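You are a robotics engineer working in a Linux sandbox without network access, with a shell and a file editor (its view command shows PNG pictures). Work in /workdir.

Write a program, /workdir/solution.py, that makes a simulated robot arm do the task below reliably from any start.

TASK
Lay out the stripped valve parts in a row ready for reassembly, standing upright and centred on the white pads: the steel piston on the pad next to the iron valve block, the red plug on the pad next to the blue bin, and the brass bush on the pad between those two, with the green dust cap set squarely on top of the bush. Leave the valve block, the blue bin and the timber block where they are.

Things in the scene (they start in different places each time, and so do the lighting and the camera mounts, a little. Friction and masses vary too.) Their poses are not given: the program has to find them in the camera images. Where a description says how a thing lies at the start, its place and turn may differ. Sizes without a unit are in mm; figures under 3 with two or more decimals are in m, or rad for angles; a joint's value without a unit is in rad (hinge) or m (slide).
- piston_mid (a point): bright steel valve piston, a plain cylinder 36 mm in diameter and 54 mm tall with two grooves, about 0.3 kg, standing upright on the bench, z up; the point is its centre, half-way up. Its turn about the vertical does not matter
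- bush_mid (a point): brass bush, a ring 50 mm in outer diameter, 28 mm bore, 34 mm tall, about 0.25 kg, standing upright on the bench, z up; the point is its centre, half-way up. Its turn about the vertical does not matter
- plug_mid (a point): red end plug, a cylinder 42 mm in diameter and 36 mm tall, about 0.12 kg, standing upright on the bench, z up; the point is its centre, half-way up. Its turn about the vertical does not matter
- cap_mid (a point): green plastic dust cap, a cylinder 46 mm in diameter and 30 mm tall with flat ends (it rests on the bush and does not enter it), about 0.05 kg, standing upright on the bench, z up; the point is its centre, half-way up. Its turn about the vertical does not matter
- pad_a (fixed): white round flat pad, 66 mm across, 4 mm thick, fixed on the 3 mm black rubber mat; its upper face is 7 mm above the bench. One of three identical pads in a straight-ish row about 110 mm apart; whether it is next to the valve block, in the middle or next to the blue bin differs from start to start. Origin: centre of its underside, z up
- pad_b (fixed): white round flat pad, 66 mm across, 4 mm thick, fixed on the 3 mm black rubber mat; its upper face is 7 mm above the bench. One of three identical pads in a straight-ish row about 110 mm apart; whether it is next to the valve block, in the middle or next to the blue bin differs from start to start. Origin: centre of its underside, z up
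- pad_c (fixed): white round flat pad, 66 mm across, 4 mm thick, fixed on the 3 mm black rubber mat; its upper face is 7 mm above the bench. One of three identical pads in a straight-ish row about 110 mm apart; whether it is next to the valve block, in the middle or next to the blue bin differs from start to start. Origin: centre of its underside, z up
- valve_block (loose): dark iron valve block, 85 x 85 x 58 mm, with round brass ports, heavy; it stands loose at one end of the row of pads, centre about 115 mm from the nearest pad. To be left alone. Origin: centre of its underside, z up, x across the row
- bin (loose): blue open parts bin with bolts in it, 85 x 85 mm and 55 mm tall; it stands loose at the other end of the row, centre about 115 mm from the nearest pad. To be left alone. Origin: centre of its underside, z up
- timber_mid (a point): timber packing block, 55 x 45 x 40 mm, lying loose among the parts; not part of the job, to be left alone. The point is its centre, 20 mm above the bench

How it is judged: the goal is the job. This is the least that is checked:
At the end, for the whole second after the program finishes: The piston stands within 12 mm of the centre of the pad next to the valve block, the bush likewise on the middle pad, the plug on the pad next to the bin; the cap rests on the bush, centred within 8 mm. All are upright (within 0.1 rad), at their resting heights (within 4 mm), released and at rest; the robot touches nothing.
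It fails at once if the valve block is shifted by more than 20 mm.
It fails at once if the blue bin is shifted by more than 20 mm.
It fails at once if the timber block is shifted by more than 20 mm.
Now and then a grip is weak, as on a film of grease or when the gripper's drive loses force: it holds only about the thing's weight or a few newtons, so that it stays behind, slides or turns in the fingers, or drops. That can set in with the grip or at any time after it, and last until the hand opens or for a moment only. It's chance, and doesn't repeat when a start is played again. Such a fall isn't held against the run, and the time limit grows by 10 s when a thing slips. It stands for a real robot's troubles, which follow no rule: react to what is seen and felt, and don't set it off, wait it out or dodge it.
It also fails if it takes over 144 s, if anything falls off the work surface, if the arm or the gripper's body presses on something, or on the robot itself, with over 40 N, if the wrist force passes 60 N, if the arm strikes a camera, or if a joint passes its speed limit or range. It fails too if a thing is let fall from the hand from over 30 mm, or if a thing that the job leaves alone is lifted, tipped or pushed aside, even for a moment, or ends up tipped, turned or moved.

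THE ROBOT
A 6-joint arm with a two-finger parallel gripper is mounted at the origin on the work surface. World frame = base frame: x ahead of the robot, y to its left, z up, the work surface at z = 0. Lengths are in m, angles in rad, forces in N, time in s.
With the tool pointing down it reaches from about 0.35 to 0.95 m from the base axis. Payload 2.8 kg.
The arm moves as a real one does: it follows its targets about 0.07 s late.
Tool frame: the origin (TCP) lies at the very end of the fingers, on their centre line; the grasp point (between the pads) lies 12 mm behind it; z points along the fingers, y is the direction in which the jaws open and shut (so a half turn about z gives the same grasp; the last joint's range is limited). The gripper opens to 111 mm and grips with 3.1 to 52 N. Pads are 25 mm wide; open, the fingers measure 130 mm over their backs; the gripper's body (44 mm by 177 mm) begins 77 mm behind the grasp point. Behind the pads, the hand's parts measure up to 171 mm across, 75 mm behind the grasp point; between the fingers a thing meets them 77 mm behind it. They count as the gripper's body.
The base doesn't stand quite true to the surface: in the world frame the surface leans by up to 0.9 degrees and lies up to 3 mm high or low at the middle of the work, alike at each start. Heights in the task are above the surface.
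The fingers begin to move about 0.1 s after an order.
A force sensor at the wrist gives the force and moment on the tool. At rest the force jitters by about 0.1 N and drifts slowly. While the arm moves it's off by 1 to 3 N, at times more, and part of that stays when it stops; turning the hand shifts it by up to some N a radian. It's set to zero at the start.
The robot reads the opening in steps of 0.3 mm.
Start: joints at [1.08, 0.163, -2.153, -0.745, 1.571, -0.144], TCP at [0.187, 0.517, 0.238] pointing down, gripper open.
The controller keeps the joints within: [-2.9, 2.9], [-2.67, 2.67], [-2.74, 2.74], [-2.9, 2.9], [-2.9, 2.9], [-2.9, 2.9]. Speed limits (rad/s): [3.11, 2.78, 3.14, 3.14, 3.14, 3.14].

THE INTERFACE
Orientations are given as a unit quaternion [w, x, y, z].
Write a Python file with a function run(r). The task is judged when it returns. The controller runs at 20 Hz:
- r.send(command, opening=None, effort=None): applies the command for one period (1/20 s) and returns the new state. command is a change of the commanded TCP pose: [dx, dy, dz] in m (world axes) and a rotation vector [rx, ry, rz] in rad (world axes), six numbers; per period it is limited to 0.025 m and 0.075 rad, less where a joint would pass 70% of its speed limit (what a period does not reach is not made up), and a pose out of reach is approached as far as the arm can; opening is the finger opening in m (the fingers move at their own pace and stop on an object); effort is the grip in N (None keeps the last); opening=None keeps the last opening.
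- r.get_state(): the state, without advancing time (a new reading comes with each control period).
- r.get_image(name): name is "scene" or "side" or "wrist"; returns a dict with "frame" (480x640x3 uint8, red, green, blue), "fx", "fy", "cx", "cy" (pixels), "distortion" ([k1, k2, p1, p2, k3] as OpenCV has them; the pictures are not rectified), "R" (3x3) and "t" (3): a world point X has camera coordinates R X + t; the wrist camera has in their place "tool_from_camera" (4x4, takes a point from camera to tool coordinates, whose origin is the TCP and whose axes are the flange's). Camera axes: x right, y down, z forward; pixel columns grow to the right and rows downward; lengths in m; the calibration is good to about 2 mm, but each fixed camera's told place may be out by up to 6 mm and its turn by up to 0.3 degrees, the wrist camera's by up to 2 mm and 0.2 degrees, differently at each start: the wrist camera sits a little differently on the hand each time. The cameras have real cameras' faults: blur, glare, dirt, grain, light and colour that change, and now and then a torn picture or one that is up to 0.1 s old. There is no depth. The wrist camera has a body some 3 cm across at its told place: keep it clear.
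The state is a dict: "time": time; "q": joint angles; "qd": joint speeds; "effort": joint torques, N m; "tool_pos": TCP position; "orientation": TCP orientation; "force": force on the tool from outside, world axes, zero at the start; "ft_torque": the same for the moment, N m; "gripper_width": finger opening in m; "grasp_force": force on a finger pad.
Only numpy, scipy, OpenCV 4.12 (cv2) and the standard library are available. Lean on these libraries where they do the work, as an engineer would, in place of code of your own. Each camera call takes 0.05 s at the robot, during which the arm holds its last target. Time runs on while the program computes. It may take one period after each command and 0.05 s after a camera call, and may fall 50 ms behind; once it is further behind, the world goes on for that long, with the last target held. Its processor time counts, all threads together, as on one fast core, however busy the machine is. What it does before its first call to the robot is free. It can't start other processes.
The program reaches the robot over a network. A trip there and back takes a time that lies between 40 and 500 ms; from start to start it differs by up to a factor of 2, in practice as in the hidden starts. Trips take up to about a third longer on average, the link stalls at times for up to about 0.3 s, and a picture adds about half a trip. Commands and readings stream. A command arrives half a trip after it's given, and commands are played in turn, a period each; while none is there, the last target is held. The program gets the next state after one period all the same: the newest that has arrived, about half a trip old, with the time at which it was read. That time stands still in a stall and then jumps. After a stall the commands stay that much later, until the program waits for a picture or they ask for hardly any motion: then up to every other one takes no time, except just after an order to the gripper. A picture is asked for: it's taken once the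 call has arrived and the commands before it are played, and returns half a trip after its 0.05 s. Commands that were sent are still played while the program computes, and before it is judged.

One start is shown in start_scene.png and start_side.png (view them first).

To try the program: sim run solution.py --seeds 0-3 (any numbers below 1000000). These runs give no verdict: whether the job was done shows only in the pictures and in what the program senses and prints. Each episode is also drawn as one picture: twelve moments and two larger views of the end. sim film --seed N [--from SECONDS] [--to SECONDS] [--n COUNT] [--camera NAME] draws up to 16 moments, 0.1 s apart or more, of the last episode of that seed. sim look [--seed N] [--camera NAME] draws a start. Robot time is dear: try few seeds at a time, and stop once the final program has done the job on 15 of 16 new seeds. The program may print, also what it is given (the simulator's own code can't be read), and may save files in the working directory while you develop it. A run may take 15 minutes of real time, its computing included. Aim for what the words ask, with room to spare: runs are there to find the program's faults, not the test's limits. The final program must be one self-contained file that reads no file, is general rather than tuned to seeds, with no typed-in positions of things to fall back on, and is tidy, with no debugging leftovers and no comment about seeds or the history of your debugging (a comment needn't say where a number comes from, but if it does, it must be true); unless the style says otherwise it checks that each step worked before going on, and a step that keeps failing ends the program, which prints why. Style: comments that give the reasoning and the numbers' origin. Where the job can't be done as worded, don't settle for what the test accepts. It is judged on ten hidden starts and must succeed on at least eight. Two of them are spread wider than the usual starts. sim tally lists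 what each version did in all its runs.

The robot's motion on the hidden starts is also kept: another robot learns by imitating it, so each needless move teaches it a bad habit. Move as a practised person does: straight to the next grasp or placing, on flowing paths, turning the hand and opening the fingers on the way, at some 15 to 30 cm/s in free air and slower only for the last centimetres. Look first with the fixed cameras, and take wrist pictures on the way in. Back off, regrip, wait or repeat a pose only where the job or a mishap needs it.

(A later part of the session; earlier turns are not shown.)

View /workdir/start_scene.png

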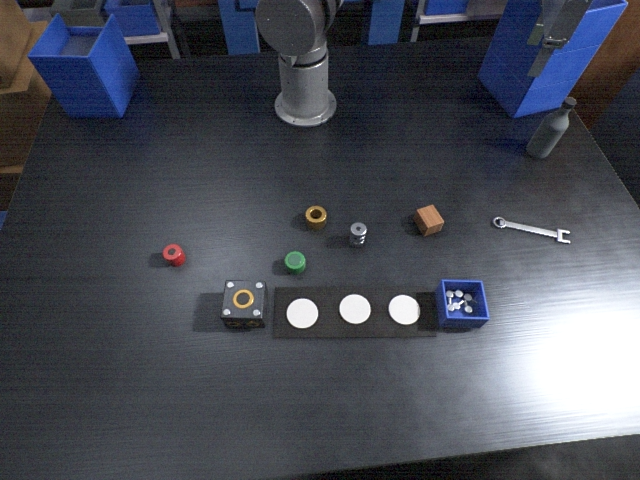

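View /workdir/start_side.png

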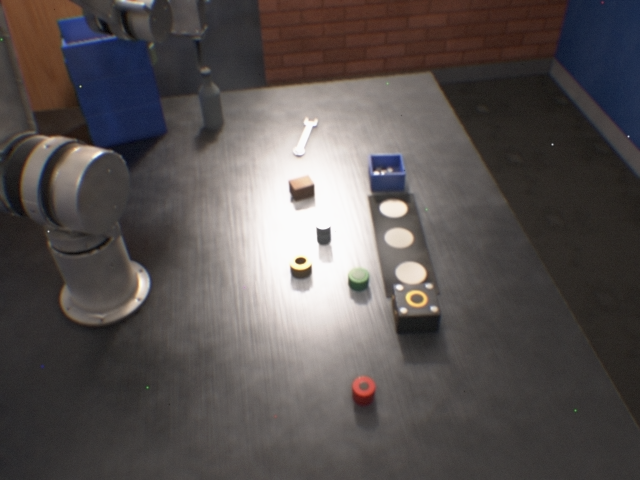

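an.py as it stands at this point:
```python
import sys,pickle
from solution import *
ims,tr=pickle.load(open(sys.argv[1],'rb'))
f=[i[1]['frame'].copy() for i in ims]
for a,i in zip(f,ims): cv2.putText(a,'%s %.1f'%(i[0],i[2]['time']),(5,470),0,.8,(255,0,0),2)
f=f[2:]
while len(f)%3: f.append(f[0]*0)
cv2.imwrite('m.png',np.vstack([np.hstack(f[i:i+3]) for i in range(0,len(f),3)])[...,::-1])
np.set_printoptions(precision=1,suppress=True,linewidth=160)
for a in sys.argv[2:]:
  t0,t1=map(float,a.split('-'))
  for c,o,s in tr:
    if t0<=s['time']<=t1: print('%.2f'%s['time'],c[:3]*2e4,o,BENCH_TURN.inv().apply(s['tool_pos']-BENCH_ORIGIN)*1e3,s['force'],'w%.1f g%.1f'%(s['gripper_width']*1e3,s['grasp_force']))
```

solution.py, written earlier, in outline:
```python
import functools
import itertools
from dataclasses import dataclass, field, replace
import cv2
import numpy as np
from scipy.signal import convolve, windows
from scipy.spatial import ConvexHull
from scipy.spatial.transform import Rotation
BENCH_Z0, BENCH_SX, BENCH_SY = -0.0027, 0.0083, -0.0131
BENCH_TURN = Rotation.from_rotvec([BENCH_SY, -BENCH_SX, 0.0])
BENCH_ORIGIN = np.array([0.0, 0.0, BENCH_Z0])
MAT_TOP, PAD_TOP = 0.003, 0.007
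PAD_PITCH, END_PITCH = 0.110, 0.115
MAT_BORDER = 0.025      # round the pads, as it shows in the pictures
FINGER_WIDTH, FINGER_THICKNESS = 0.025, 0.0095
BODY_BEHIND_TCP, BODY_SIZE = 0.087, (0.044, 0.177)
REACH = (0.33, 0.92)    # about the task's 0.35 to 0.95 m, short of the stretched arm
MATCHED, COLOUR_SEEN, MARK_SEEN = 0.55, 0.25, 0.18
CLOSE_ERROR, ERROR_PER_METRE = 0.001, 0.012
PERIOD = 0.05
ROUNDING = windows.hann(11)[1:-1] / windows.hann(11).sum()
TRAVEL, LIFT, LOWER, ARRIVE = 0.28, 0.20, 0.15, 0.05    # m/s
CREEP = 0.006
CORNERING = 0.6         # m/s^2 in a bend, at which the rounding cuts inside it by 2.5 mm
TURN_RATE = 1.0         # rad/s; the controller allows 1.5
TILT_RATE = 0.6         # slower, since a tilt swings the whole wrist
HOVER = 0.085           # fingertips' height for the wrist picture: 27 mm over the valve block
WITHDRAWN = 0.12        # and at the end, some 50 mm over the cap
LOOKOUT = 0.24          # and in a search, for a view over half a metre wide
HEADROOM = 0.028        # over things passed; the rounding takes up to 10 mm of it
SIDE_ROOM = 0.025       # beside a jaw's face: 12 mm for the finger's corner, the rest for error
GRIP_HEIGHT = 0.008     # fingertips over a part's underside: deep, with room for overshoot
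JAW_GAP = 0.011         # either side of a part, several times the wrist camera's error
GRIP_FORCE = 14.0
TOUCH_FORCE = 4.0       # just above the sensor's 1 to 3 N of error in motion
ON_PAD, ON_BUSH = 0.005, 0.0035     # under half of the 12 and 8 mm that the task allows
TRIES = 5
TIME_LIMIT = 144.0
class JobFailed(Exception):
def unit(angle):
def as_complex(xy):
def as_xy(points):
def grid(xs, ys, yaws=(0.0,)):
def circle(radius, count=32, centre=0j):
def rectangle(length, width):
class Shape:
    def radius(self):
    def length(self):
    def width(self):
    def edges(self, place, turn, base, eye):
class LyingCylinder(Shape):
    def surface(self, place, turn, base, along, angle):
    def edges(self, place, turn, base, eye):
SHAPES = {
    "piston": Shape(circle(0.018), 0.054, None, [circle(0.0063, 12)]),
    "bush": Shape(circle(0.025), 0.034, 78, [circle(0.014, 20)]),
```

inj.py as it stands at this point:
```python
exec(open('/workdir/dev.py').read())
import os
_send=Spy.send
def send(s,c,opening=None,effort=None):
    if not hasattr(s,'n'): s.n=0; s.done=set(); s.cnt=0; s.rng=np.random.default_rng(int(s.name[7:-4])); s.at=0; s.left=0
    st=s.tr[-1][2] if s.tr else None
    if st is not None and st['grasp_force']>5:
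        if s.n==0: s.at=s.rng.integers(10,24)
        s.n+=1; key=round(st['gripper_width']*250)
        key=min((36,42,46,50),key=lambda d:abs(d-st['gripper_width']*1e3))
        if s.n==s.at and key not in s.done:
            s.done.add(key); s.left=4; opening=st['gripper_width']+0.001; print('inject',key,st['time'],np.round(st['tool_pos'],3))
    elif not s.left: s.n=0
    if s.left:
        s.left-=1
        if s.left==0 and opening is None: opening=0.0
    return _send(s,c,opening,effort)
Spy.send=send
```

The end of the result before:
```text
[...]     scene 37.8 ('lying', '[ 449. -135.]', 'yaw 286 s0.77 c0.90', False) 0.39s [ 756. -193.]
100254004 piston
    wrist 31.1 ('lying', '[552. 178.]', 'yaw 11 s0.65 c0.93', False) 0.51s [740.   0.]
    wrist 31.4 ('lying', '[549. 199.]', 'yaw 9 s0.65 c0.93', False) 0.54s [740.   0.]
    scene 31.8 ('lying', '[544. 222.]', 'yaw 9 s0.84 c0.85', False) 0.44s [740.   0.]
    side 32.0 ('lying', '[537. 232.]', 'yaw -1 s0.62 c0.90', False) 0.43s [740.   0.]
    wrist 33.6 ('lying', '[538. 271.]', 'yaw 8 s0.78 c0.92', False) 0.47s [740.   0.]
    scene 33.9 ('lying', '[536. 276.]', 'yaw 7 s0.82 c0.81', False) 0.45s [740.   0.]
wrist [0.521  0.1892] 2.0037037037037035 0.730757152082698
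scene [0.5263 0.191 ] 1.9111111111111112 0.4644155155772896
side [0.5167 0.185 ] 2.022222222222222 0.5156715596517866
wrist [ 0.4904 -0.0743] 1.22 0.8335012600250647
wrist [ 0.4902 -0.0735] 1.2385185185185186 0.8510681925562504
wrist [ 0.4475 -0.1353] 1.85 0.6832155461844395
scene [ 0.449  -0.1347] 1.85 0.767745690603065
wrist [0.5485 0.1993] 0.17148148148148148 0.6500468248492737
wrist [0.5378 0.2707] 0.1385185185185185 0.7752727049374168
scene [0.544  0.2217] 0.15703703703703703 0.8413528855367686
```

```bash
cd /workdir; sed "s/s.done=set();/s.done={42,46,50};/; s/integers(10,24)/integers(13,18)/" inj.py > inj2.py; (cat inj2.py; cat <<'E'
_sd=Job.set_down
def sd(self,part,*a):
    ok=_sd(self,part,*a)
    if not ok: part.yaw+=np.pi
    return ok
Job.set_down=sd
E
) > inj3.py; sim run inj2.py --seeds 21; sim run inj3.py --seeds 11
```

```text
seed 21: ran (28.77 s, 0.47 s of it while the program computed)
  peaks (forces smoothed over 0.04 s; joint_speed as a share of its limit): {'wrist_N': 24.71, 'joint_speed': 0.29}
  printed:
    data/r_88657305.pkl
    inject 36 5.0583 [0.542 0.247 0.053]
      5.7 s  piston slipped out of the fingers
     10.5 s  piston set down, felt, -0.0 mm from the expected height
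     12.8 s  piston seen in place, 3.0 mm off centre
     15.6 s  bush set down, felt, +3.8 mm from the expected height
     17.4 s  bush seen in place, 3.1 mm off centre
     20.9 s  plug set down, unfelt, -3.2 mm from the expected height
     23.1 s  plug seen in place, 1.1 mm off centre
     26.1 s  cap set down, felt, -0.0 mm from the expected height
     27.4 s  cap seen in place, 0.7 mm off centre
     27.4 s  done
seed 21 drawn, picture: /workdir/pics/film_45_21.png
1 run
seed 11: ran (30.8 s, 0.47 s of it while the program computed)
  peaks (forces smoothed over 0.04 s; joint_speed as a share of its limit): {'wrist_N': 19.86, 'joint_speed': 0.29}
  printed:
    data/r_92140451.pkl
    inject 36 5.4167 [0.494 0.11  0.02 ]
      5.8 s  piston slipped out of the fingers
     10.8 s  piston set down, felt, -0.0 mm from the expected height
     13.1 s  piston seen in place, 3.6 mm off centre
     17.2 s  bush set down, felt, +2.8 mm from the expected height
     19.2 s  bush seen in place, 3.3 mm off centre
     22.5 s  plug set down, felt, -0.0 mm from the expected height
     24.8 s  plug seen in place, 2.7 mm off centre
     28.1 s  cap set down, felt, -0.2 mm from the expected height
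     29.4 s  cap seen in place, 1.1 mm off centre
     29.4 s  done
seed 11 drawn, picture: /workdir/pics/film_46_11.png
1 run
```

```bash
cd /workdir; python3 an.py data/r_88657305.pkl 14.0-15.8 19.9-21| cut -c1-110; python3 an.py data/r_92140451.pkl 16.3-17.4| cut -c1-110; sed -i "s/integers(13,18)/integers(21,23)/" inj2.py inj3.py;  sim run inj2.py --seeds 21; sim run inj3.py --seeds 11
```

```text
14.04 [0. 0. 0.] None [470.8  62.    8.1] [ 0.   0.7 -0.4] w52.8 g0.0
14.09 [0. 0. 0.] None [471.   62.    8.1] [ 0.1 -0.2 -1.9] w49.0 g14.0
14.14 [-0.   0.1  3.8] None [471.1  61.9   8.2] [ 0.2 -0.8 -2.6] w49.0 g14.0
14.19 [-0.1  0.2 17.6] None [471.2  61.9   8.2] [ 0.4 -0.3 -2.7] w49.0 g14.0
14.24 [-0.4  0.6 43.8] None [471.3  61.9   8.2] [ 0.1 -0.3 -2.5] w49.0 g14.0
14.29 [-0.7  1.  80. ] None [471.4  61.9   8.3] [ 0.1 -0.4  0.2] w48.7 g14.1
14.34 [  2.6  -1.7 116.4] None [471.5  61.9   8.5] [-0.7 -0.1 -2.1] w48.7 g14.0
14.39 [ 15.8 -13.3 139. ] None [472.3  61.9  10. ] [-0.  -0.2 -1.7] w48.7 g14.0
14.43 [ 41.8 -36.5 139. ] None [472.6  61.9  11.8] [-0.3 -0.5 -2.6] w48.7 g14.0
14.49 [ 78.7 -69.6 115.8] None [473.5  61.8  16.8] [-0.2  0.1 -3.9] w48.7 g14.0
14.53 [ 120.4 -107.    77.9] None [474.9  61.6  22.5] [-0.1  1.2 -3. ] w48.7 g14.0
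14.59 [ 158.8 -141.5   39.4] None [477.   60.3  31.6] [ 0.4  0.7 -2.6] w48.7 g14.0
14.63 [ 187.4 -167.2   10.8] None [478.4  58.3  37.8] [-1.1  0.7 -2.8] w48.7 g14.0
14.69 [ 203.3 -181.4   -5.1] None [484.1  53.3  45.4] [-2.   0.8 -1.3] w48.7 g14.0
14.74 [ 208.4 -185.9  -10.1] None [492.4  46.9  50.2] [-0.6 -0.5 -1.6] w48.7 g14.0
14.79 [ 208.8 -186.3  -10.5] None [502.2  38.9  52.3] [-0.6  0.4 -1.8] w48.7 g14.0
14.83 [ 208.8 -186.3  -10.5] None [510.7  31.4  52.7] [-0.9  0.4 -2.4] w48.7 g14.0
14.89 [ 208.8 -186.3  -10.5] None [523.2  20.3  52.9] [-0.8  1.3 -1.8] w48.7 g14.0
14.94 [ 208.8 -186.3  -10.5] None [533.9  10.6  52.3] [-0.1  1.2 -2.2] w48.7 g14.0
14.99 [ 207.6 -185.2  -11.3] None [544.2   1.1  51.3] [ 0.7 -0.6 -1.8] w48.7 g14.0
15.04 [ 200.5 -178.9  -16.1] None [554.4  -8.3  50.2] [ 0.2 -0.4 -2.6] w48.7 g14.0
15.09 [ 182.3 -162.8  -27.5] None [564.7 -17.7  49.3] [-0.3  0.5 -2.4] w48.7 g14.0
15.13 [ 151.9 -135.8  -43.7] None [573.3 -25.5  48.6] [-0.3  0.3 -2.1] w48.7 g14.0
15.18 [ 113.1 -101.3  -60. ] None [583.6 -34.7  47.9] [-1.3 -0.3 -3.2] w48.7 g14.0
15.24 [ 72.7 -65.3 -71.7] None [594.9 -44.7  46.8] [ 0.2 -0.4 -2.3] w48.7 g14.0
15.29 [ 38.1 -34.4 -75.2] None [603.3 -52.2  45.2] [ 1.6 -0.3 -3.1] w48.7 g14.0
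15.34 [ 14.6 -13.4 -69. ] None [609.9 -58.1  42.7] [ 1.2 -1.3 -2.9] w48.7 g14.0
15.39 [  3.2  -3.2 -55.3] None [614.2 -62.2  39.1] [ 1.  -1.8 -1.9] w48.7 g14.0
15.43 [  0.3  -0.5 -39.3] None [615.7 -64.1  35. ] [ 1.7 -1.8 -2.3] w48.7 g14.0
15.49 [  0.2  -0.3 -25.9] None [614.8 -65.   27.7] [ 0.7 -1.1 -2.2] w48.7 g14.0
15.54 [  0.1  -0.2 -16.8] None [612.8 -64.7  21.7] [ 0.5 -0.2 -4.4] w48.7 g14.0
15.58 [  0.1  -0.1 -10.7] None [612.5 -64.6  18.9] [-9.1  3.1 25.5] w48.7 g14.0
15.63 [-0.2  0.4 30. ] 0.07200000000000001 [614.4 -65.   18.7] [-5.9  1.4 24.3] w48.7 g14.0
15.69 [0. 0. 0.] None [615.5 -65.3  18.6] [-5.5  1.5 24.2] w48.7 g14.0
15.73 [0. 0. 0.] None [615.7 -65.3  18.6] [-5.1  1.3 22.4] w48.7 g14.0
15.78 [0. 0. 0.] None [615.7 -65.3  18.6] [-5.   1.2 21.8] w48.7 g14.0
19.94 [  0.1  -0.2 -16.8] None [ 574.3 -175.1   21.7] [ 0.5 -0.6 -1.7] w41.8 g14.0
19.98 [  0.1  -0.1 -10.7] None [ 574.  -174.8   19.2] [ 0.7 -0.6 -0.9] w41.8 g14.0
20.04 [ 0.1 -0.1 -7.3] None [ 573.9 -174.6   16.4] [ 0.3 -0.5 -1.1] w41.8 g14.0
20.09 [ 0.1 -0.1 -6.1] None [ 574.2 -174.8   15.6] [ 0.4 -0.  -1.2] w41.8 g14.0
20.12 [ 0.  -0.1 -6. ] None [ 574.6 -174.9   15.6] [ 0.1 -0.2 -1. ] w41.8 g14.0
20.19 [ 0.  -0.1 -6. ] None [ 575.2 -175.2   16. ] [ 0.2 -0.4 -0.7] w41.8 g14.0
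20.24 [ 0.  -0.1 -6. ] None [ 575.6 -175.4   16.2] [ 0.  -0.5 -0.6] w41.8 g14.0
20.28 [ 0.  -0.1 -6. ] None [ 575.8 -175.5   16.2] [ 0.2 -0.5 -0.5] w41.8 g14.0
20.33 [ 0.  -0.1 -6. ] None [ 575.9 -175.5   16. ] [ 0.1 -0.4 -0.7] w41.8 g14.0
20.39 [ 0.  -0.1 -6. ] None [ 575.8 -175.5   15.5] [-0.1 -0.3 -0.6] w41.8 g14.0
20.43 [ 0.  -0.1 -6. ] None [ 575.8 -175.5   15. ] [-0.1 -0.3  1.3] w41.8 g14.0
20.49 [ 0.  -0.1 -6. ] None [ 575.9 -175.5   14.5] [-0.1  0.   1.3] w41.8 g14.0
20.53 [ 0.  -0.1 -5.8] None [ 575.8 -175.5   14.1] [ 0.2 -0.4  1.5] w41.8 g14.0
20.59 [ 0.  -0.1 -5.3] None [ 575.8 -175.5   13.7] [ 0.4 -0.8  1.3] w41.8 g14.0
20.64 [ 0.  -0.1 -4.5] None [ 575.8 -175.5   13.3] [ 0.4 -1.1  1.4] w41.8 g14.0
20.69 [ 0.  -0.  -3.4] None [ 575.8 -175.5   13. ] [ 0.4 -1.1  1.4] w41.8 g14.0
20.74 [ 0.  -0.  -2.2] None [ 575.8 -175.4   12.6] [ 0.6 -1.2  1.5] w41.8 g14.0
20.79 [ 0.  -0.  -1.2] None [ 575.7 -175.4   12.3] [ 0.6 -1.1  1.6] w41.8 g14.0
20.84 [ 0.  -0.  -0.5] None [ 575.6 -175.4   12.1] [ 0.4 -1.   1.5] w41.8 g14.0
20.88 [ 0.  -0.  -0.1] None [ 575.6 -175.4   11.9] [ 0.4 -1.1  1.5] w41.8 g14.0
20.93 [0. 0. 0.] 0.064 [ 575.6 -175.3   11.8] [ 0.5 -1.1  1.5] w41.8 g14.0
20.99 [0. 0. 0.] None [ 575.6 -175.3   11.7] [ 0.5 -1.   1.5] w41.8 g14.0
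16.32 [ -17.7  197.9 -178.3] None [ 580.9 -135.8   96.5] [-0.2  0.  -1.9] w48.7 g14.0
16.38 [ -16.8  173.2 -174.4] None [ 581.8 -123.5   95.7] [ 0.7  0.8 -1.2] w48.7 g14.0
16.43 [ -14.   137.8 -162.1] None [ 582.6 -111.8   93. ] [-1.   1.  -0.4] w48.7 g14.0
16.48 [ -10.1   96.5 -142.7] None [ 582.6 -100.6   87.4] [-1.8 -0.  -0.9] w48.7 g14.0
16.52 [  -5.9   56.9 -118.2] None [581.9 -89.6  79.2] [-0.5 -0.5 -0.4] w48.7 g14.0
16.57 [ -2.5  26.  -91.8] None [580.6 -79.1  69.5] [-0.2 -0.2 -2.4] w48.7 g14.0
16.62 [ -0.5   7.6 -66.8] None [579.1 -69.6  59.3] [-0.5  1.5 -2.5] w48.7 g14.0
16.68 [  0.2   0.6 -46. ] None [577.6 -61.5  49.5] [-1.7  1.5 -2. ] w48.7 g14.0
16.73 [  0.3  -0.4 -30.7] None [576.4 -55.5  40.8] [-1.4  1.4 -2.5] w48.7 g14.0
16.77 [  0.2  -0.3 -20.3] None [575.5 -51.5  33.5] [-1.1  1.5 -2.9] w48.7 g14.0
16.82 [  0.1  -0.2 -13.3] None [574.8 -49.4  27.7] [-0.7  1.  -3.1] w48.7 g14.0
16.88 [ 0.1 -0.1 -8.6] None [574.2 -48.7  23.5] [ 0.   0.7 -2.8] w48.7 g14.0
16.93 [ 0.1 -0.1 -6.5] None [573.9 -48.4  20.9] [-0.4  0.5 -2.7] w48.7 g14.0
16.97 [ 0.  -0.1 -6. ] None [573.9 -48.4  19.7] [-0.5  0.2 -2.6] w48.7 g14.0
17.02 [ 0.  -0.1 -6. ] None [574.2 -48.3  19.1] [-0.7 -0.2  0.3] w48.7 g14.0
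17.07 [ 0.  -0.1 -6. ] None [574.6 -48.1  19.1] [-0.9 -0.3 -0.7] w48.7 g14.0
17.12 [ 0.  -0.1 -6. ] None [574.8 -47.8  19.1] [-0.6 -0.3 -0.3] w48.7 g14.0
17.18 [ 0.  -0.1 -6. ] None [574.9 -47.6  19.1] [-0.5 -1.2  3.8] w48.7 g14.0
17.22 [-0.2  0.4 30. ] 0.07200000000000001 [574.9 -47.5  19.1] [-1.4 -1.7  7.8] w48.7 g14.0
17.27 [0. 0. 0.] None [575.1 -47.3  19.1] [-2.7 -1.  12.6] w48.7 g14.0
17.32 [0. 0. 0.] None [575.3 -47.3  19. ] [-3.4 -1.1 15.4] w48.7 g14.0
17.38 [0. 0. 0.] None [575.4 -47.2  19. ] [-4.4 -0.9 18.3] w48.7 g14.0
seed 21: ran (68.51 s, 2.45 s of it while the program computed)
  peaks (forces smoothed over 0.04 s; joint_speed as a share of its limit): {'wrist_N': 18.53, 'joint_speed': 0.42}
  printed:
    data/r_88657305.pkl
    inject 36 5.4583 [0.549 0.161 0.067]
      6.1 s  piston slipped out of the fingers
     12.6 s  piston is on its side
     15.2 s  piston set down, felt, -0.0 mm from the expected height
     21.4 s  piston set down, felt, +0.7 mm from the expected height
     26.9 s  piston is upside down
     29.0 s  piston set down, felt, -0.0 mm from the expected height
     35.1 s  piston set down, felt, +1.0 mm from the expected height
     43.3 s  piston set down, felt, -1.9 mm from the expected height
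     50.3 s  piston set down, felt, -0.1 mm from the expected height
     52.5 s  piston seen in place, 2.7 mm off centre
     55.8 s  bush set down, felt, -0.0 mm from the expected height
     57.6 s  bush seen in place, 2.9 mm off centre
     60.6 s  plug set down, felt, -0.1 mm from the expected height
     62.7 s  plug seen in place, 2.2 mm off centre
     65.7 s  cap set down, felt, +2.3 mm from the expected height
     67.1 s  cap seen in place, 2.4 mm off centre
     67.1 s  done
seed 21 drawn, picture: /workdir/pics/film_47_21.png
1 run
seed 11: ran (35.7 s, 0.54 s of it while the program computed)
  peaks (forces smoothed over 0.04 s; joint_speed as a share of its limit): {'wrist_N': 19.27, 'joint_speed': 0.29}
  printed:
    data/r_92140451.pkl
      5.7 s  piston slipped out of the fingers
    inject 36 9.4583 [ 0.508 -0.003  0.071]
     10.1 s  piston slipped out of the fingers
     15.4 s  piston set down, unfelt, -3.0 mm from the expected height
     17.8 s  piston seen in place, 1.3 mm off centre
     22.2 s  bush set down, felt, -0.1 mm from the expected height
     24.2 s  bush seen in place, 2.4 mm off centre
     27.5 s  plug set down, felt, -0.0 mm from the expected height
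     29.7 s  plug seen in place, 1.2 mm off centre
     33.1 s  cap set down, felt, -0.1 mm from the expected height
     34.3 s  cap seen in place, 1.3 mm off centre
     34.3 s  done
seed 11 drawn, picture: /workdir/pics/film_48_11.png
1 run
```

```bash
cd /workdir; sim film --seed 21 --from 14.5 --to 25 --n 12 --camera side; python3 - <<'E'
import pickle,cv2,numpy as np,glob,os
from solution import *
ims,tr=pickle.load(open('data/r_88657305.pkl','rb'))
f=[i[1]['frame'].copy() for i in ims[2:11]]
for a,i in zip(f,ims[2:]): cv2.putText(a,'%s %.1f'%(i[0],i[2]['time']),(5,470),0,.8,(255,0,0),2)
cv2.imwrite('m.png',np.vstack([np.hstack(f[i:i+3]) for i in range(0,9,3)])[...,::-1])
P=np.array([BENCH_TURN.inv().apply(t[2]['tool_pos']-BENCH_ORIGIN) for t in tr]);T=np.array([t[2]['time'] for t in tr])
print('minz',P[:,2].min(),T[P[:,2].argmin()],np.ptp([t[2]['q'] for t in tr],axis=0),np.abs([t[2]['q'] for t in tr]).max(0))
os.system('cp '+sorted(glob.glob('pics/part_*'),key=os.path.getmtime)[-1]+' b.png')
E
```

View /workdir/b.png

View /workdir/m.png

```text
picture: /workdir/pics/part_6_21.png
minz 0.006680627739698448 53.5083 [1.65819956 0.87539826 1.08439503 1.28758969 1.52447532 1.96117754] [1.07959469 1.0384525  2.65882312 1.93775015 2.30539365 2.00293081]
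```

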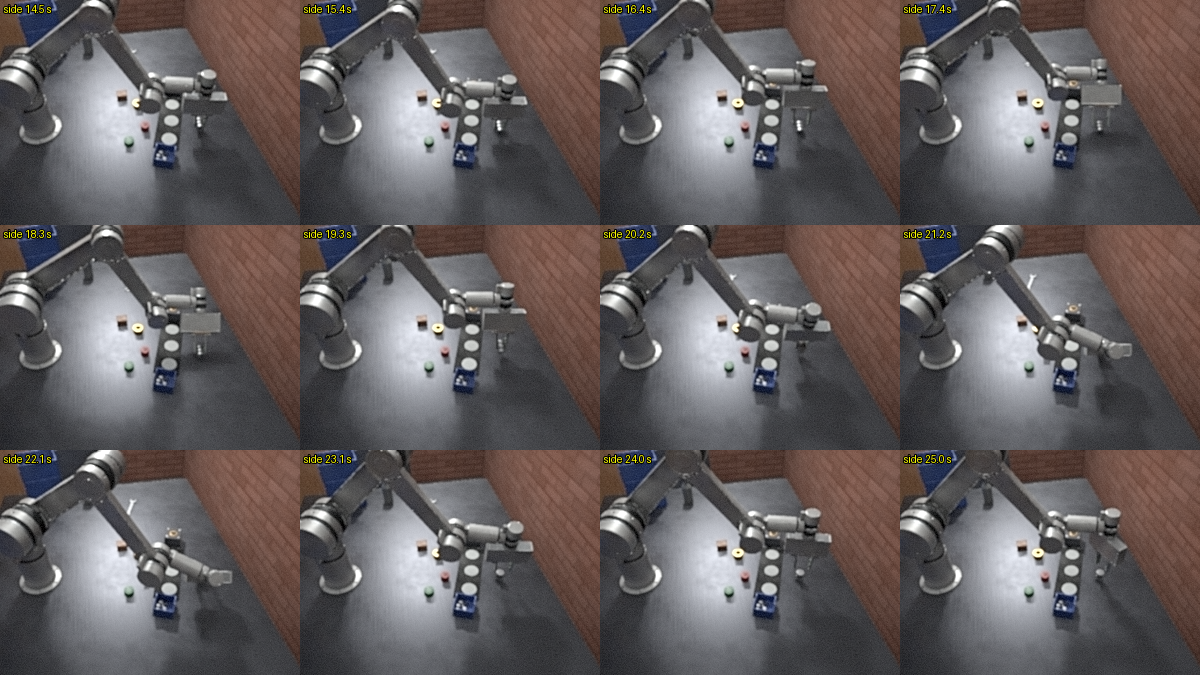

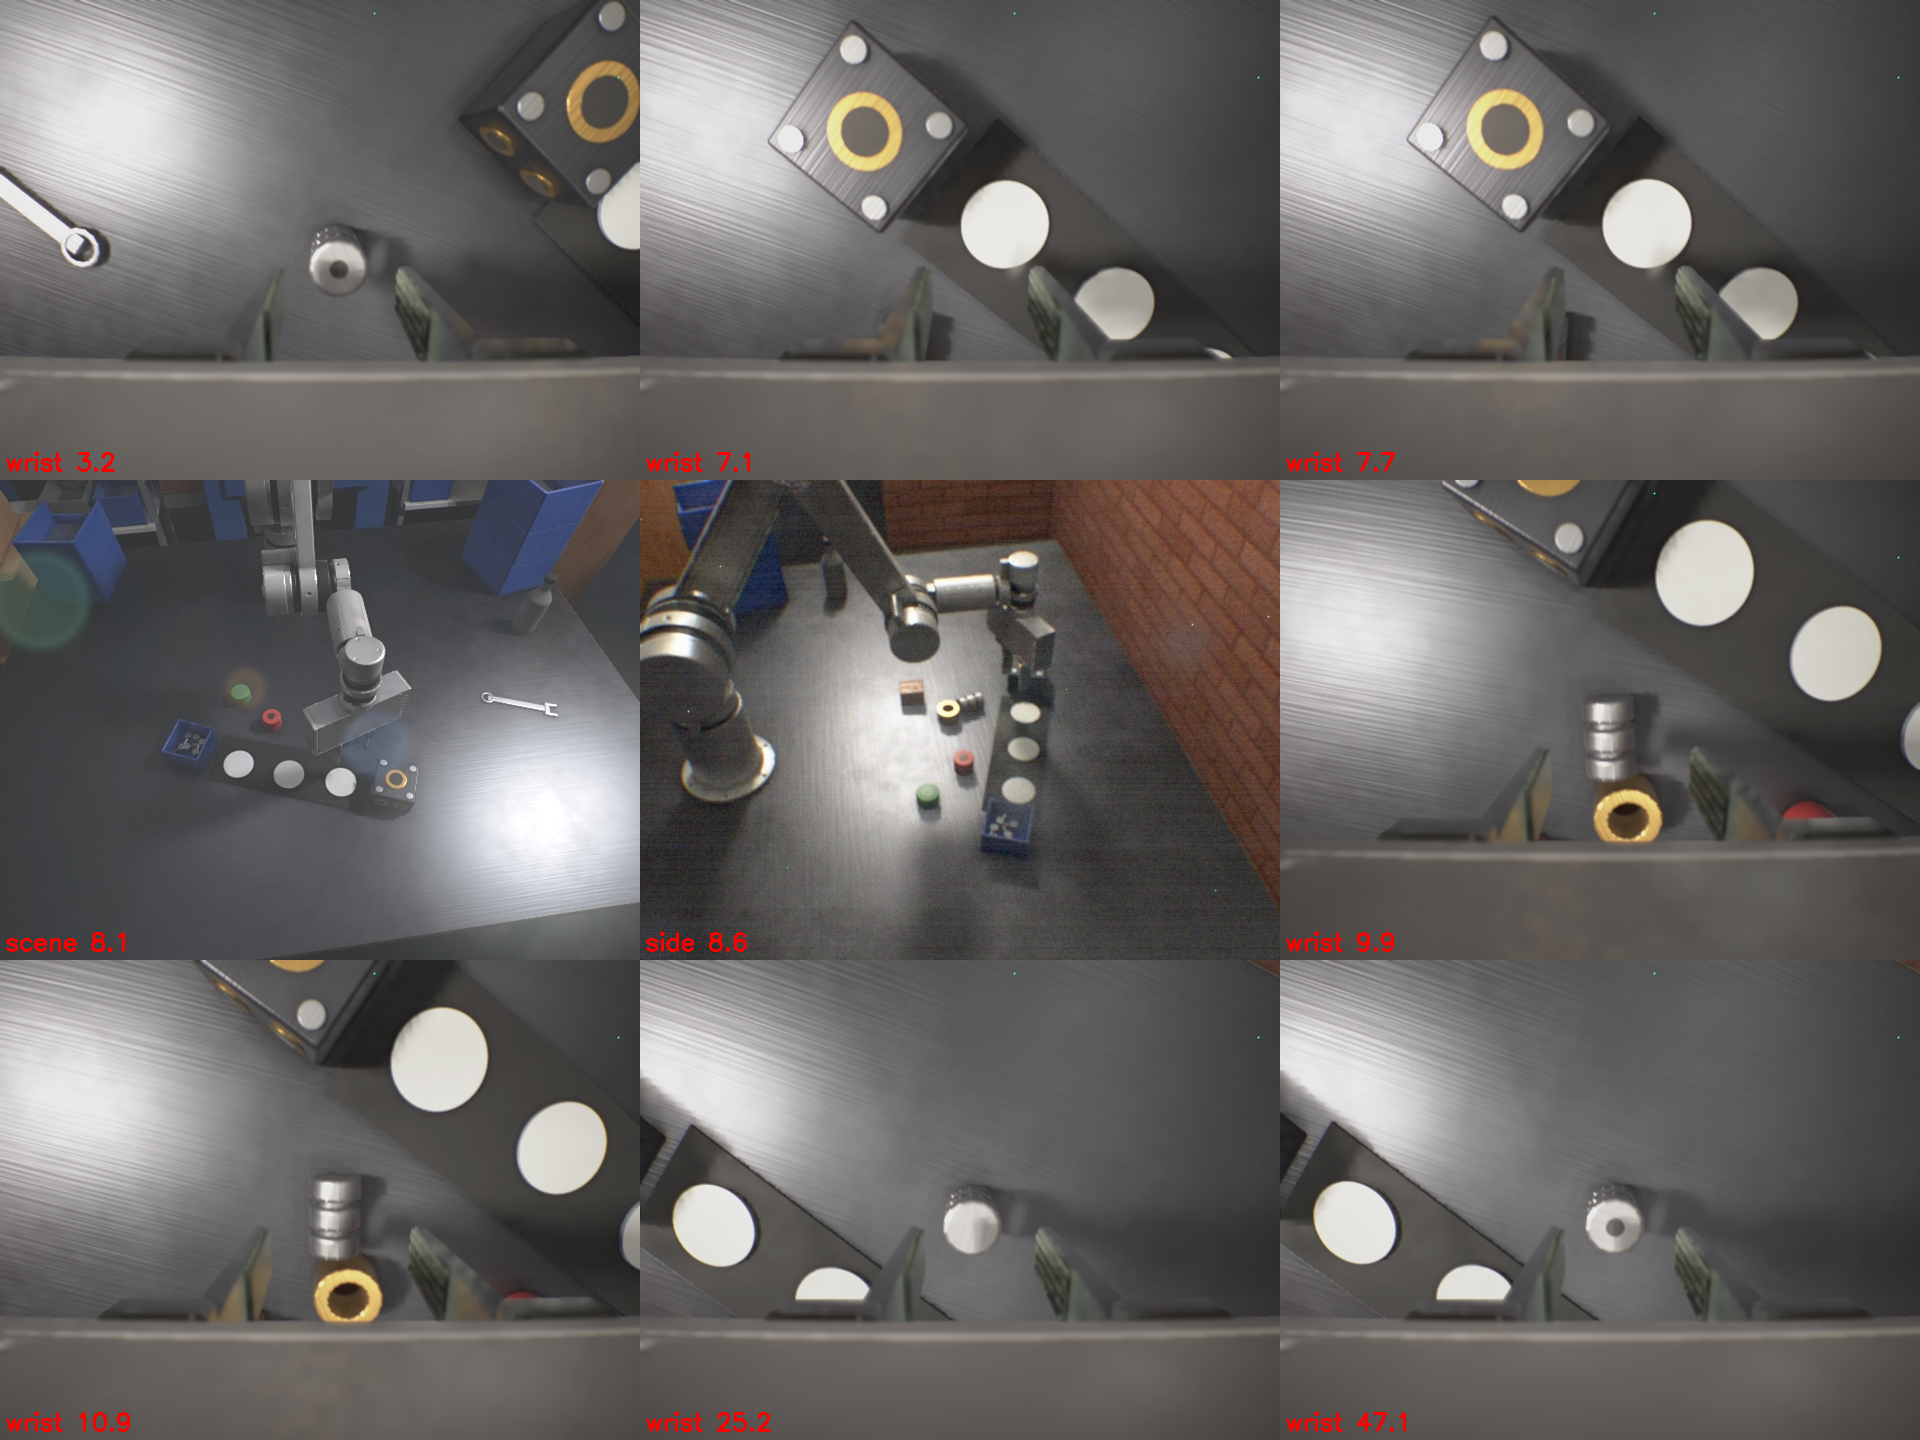

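```bash
cd /workdir; python3 - <<'E'
import pickle,numpy as np,glob
from solution import *
D=[];starts=[]
for f in glob.glob('data/r_*'):
    ims,tr=pickle.load(open(f,'rb'))
    D+=[np.r_[np.hypot(*t[2]['tool_pos'][:2]),t[2]['tool_pos'][2],t[2]['q'][2],t[2]['q'][4]] for t in tr]
D=np.array(D); D=D[abs(D[:,3]-1.571)<.05]
i=np.argsort(D[:,2])[[0,50,200,500,1000]]; print(D[i].round(3))
m=D[:,0]<.5; A=np.c_[np.ones(m.sum()),D[m,0],D[m,1],D[m,0]**2,D[m,0]*D[m,1],D[m,1]**2]; c=np.linalg.lstsq(A,D[m,2],rcond=None)[0]
for r in(.33,.35,.37,.39): print(r,[round(float(c@[1,r,z,r*r,r*z,z*z]),3) for z in(.008,.05,.1)])
for f in glob.glob('data/p_*'):
    log=pickle.load(open(f,'rb')); L=Layout(View(*log[0][1:3]),View(*log[1][1:3])); starts+=[L.things[n].xy for n in PARTS]
s=np.array(starts); print(s.min(0),s.max(0),np.sort(np.hypot(*s.T))[:6])
E
```

```text
[[ 0.389  0.151 -2.703  1.556]
 [ 0.414  0.11  -2.669  1.556]
 [ 0.418  0.01  -2.649  1.562]
 [ 0.438  0.084 -2.61   1.556]
 [ 0.461  0.088 -2.547  1.567]]
0.33 [-2.888, -2.902, -2.892]
0.35 [-2.835, -2.85, -2.841]
0.37 [-2.781, -2.797, -2.789]
0.39 [-2.726, -2.744, -2.737]
[ 0.3162 -0.3442] [0.565  0.3545] [0.41736116 0.41804442 0.42035205 0.42082721 0.42225862 0.42393246]
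```

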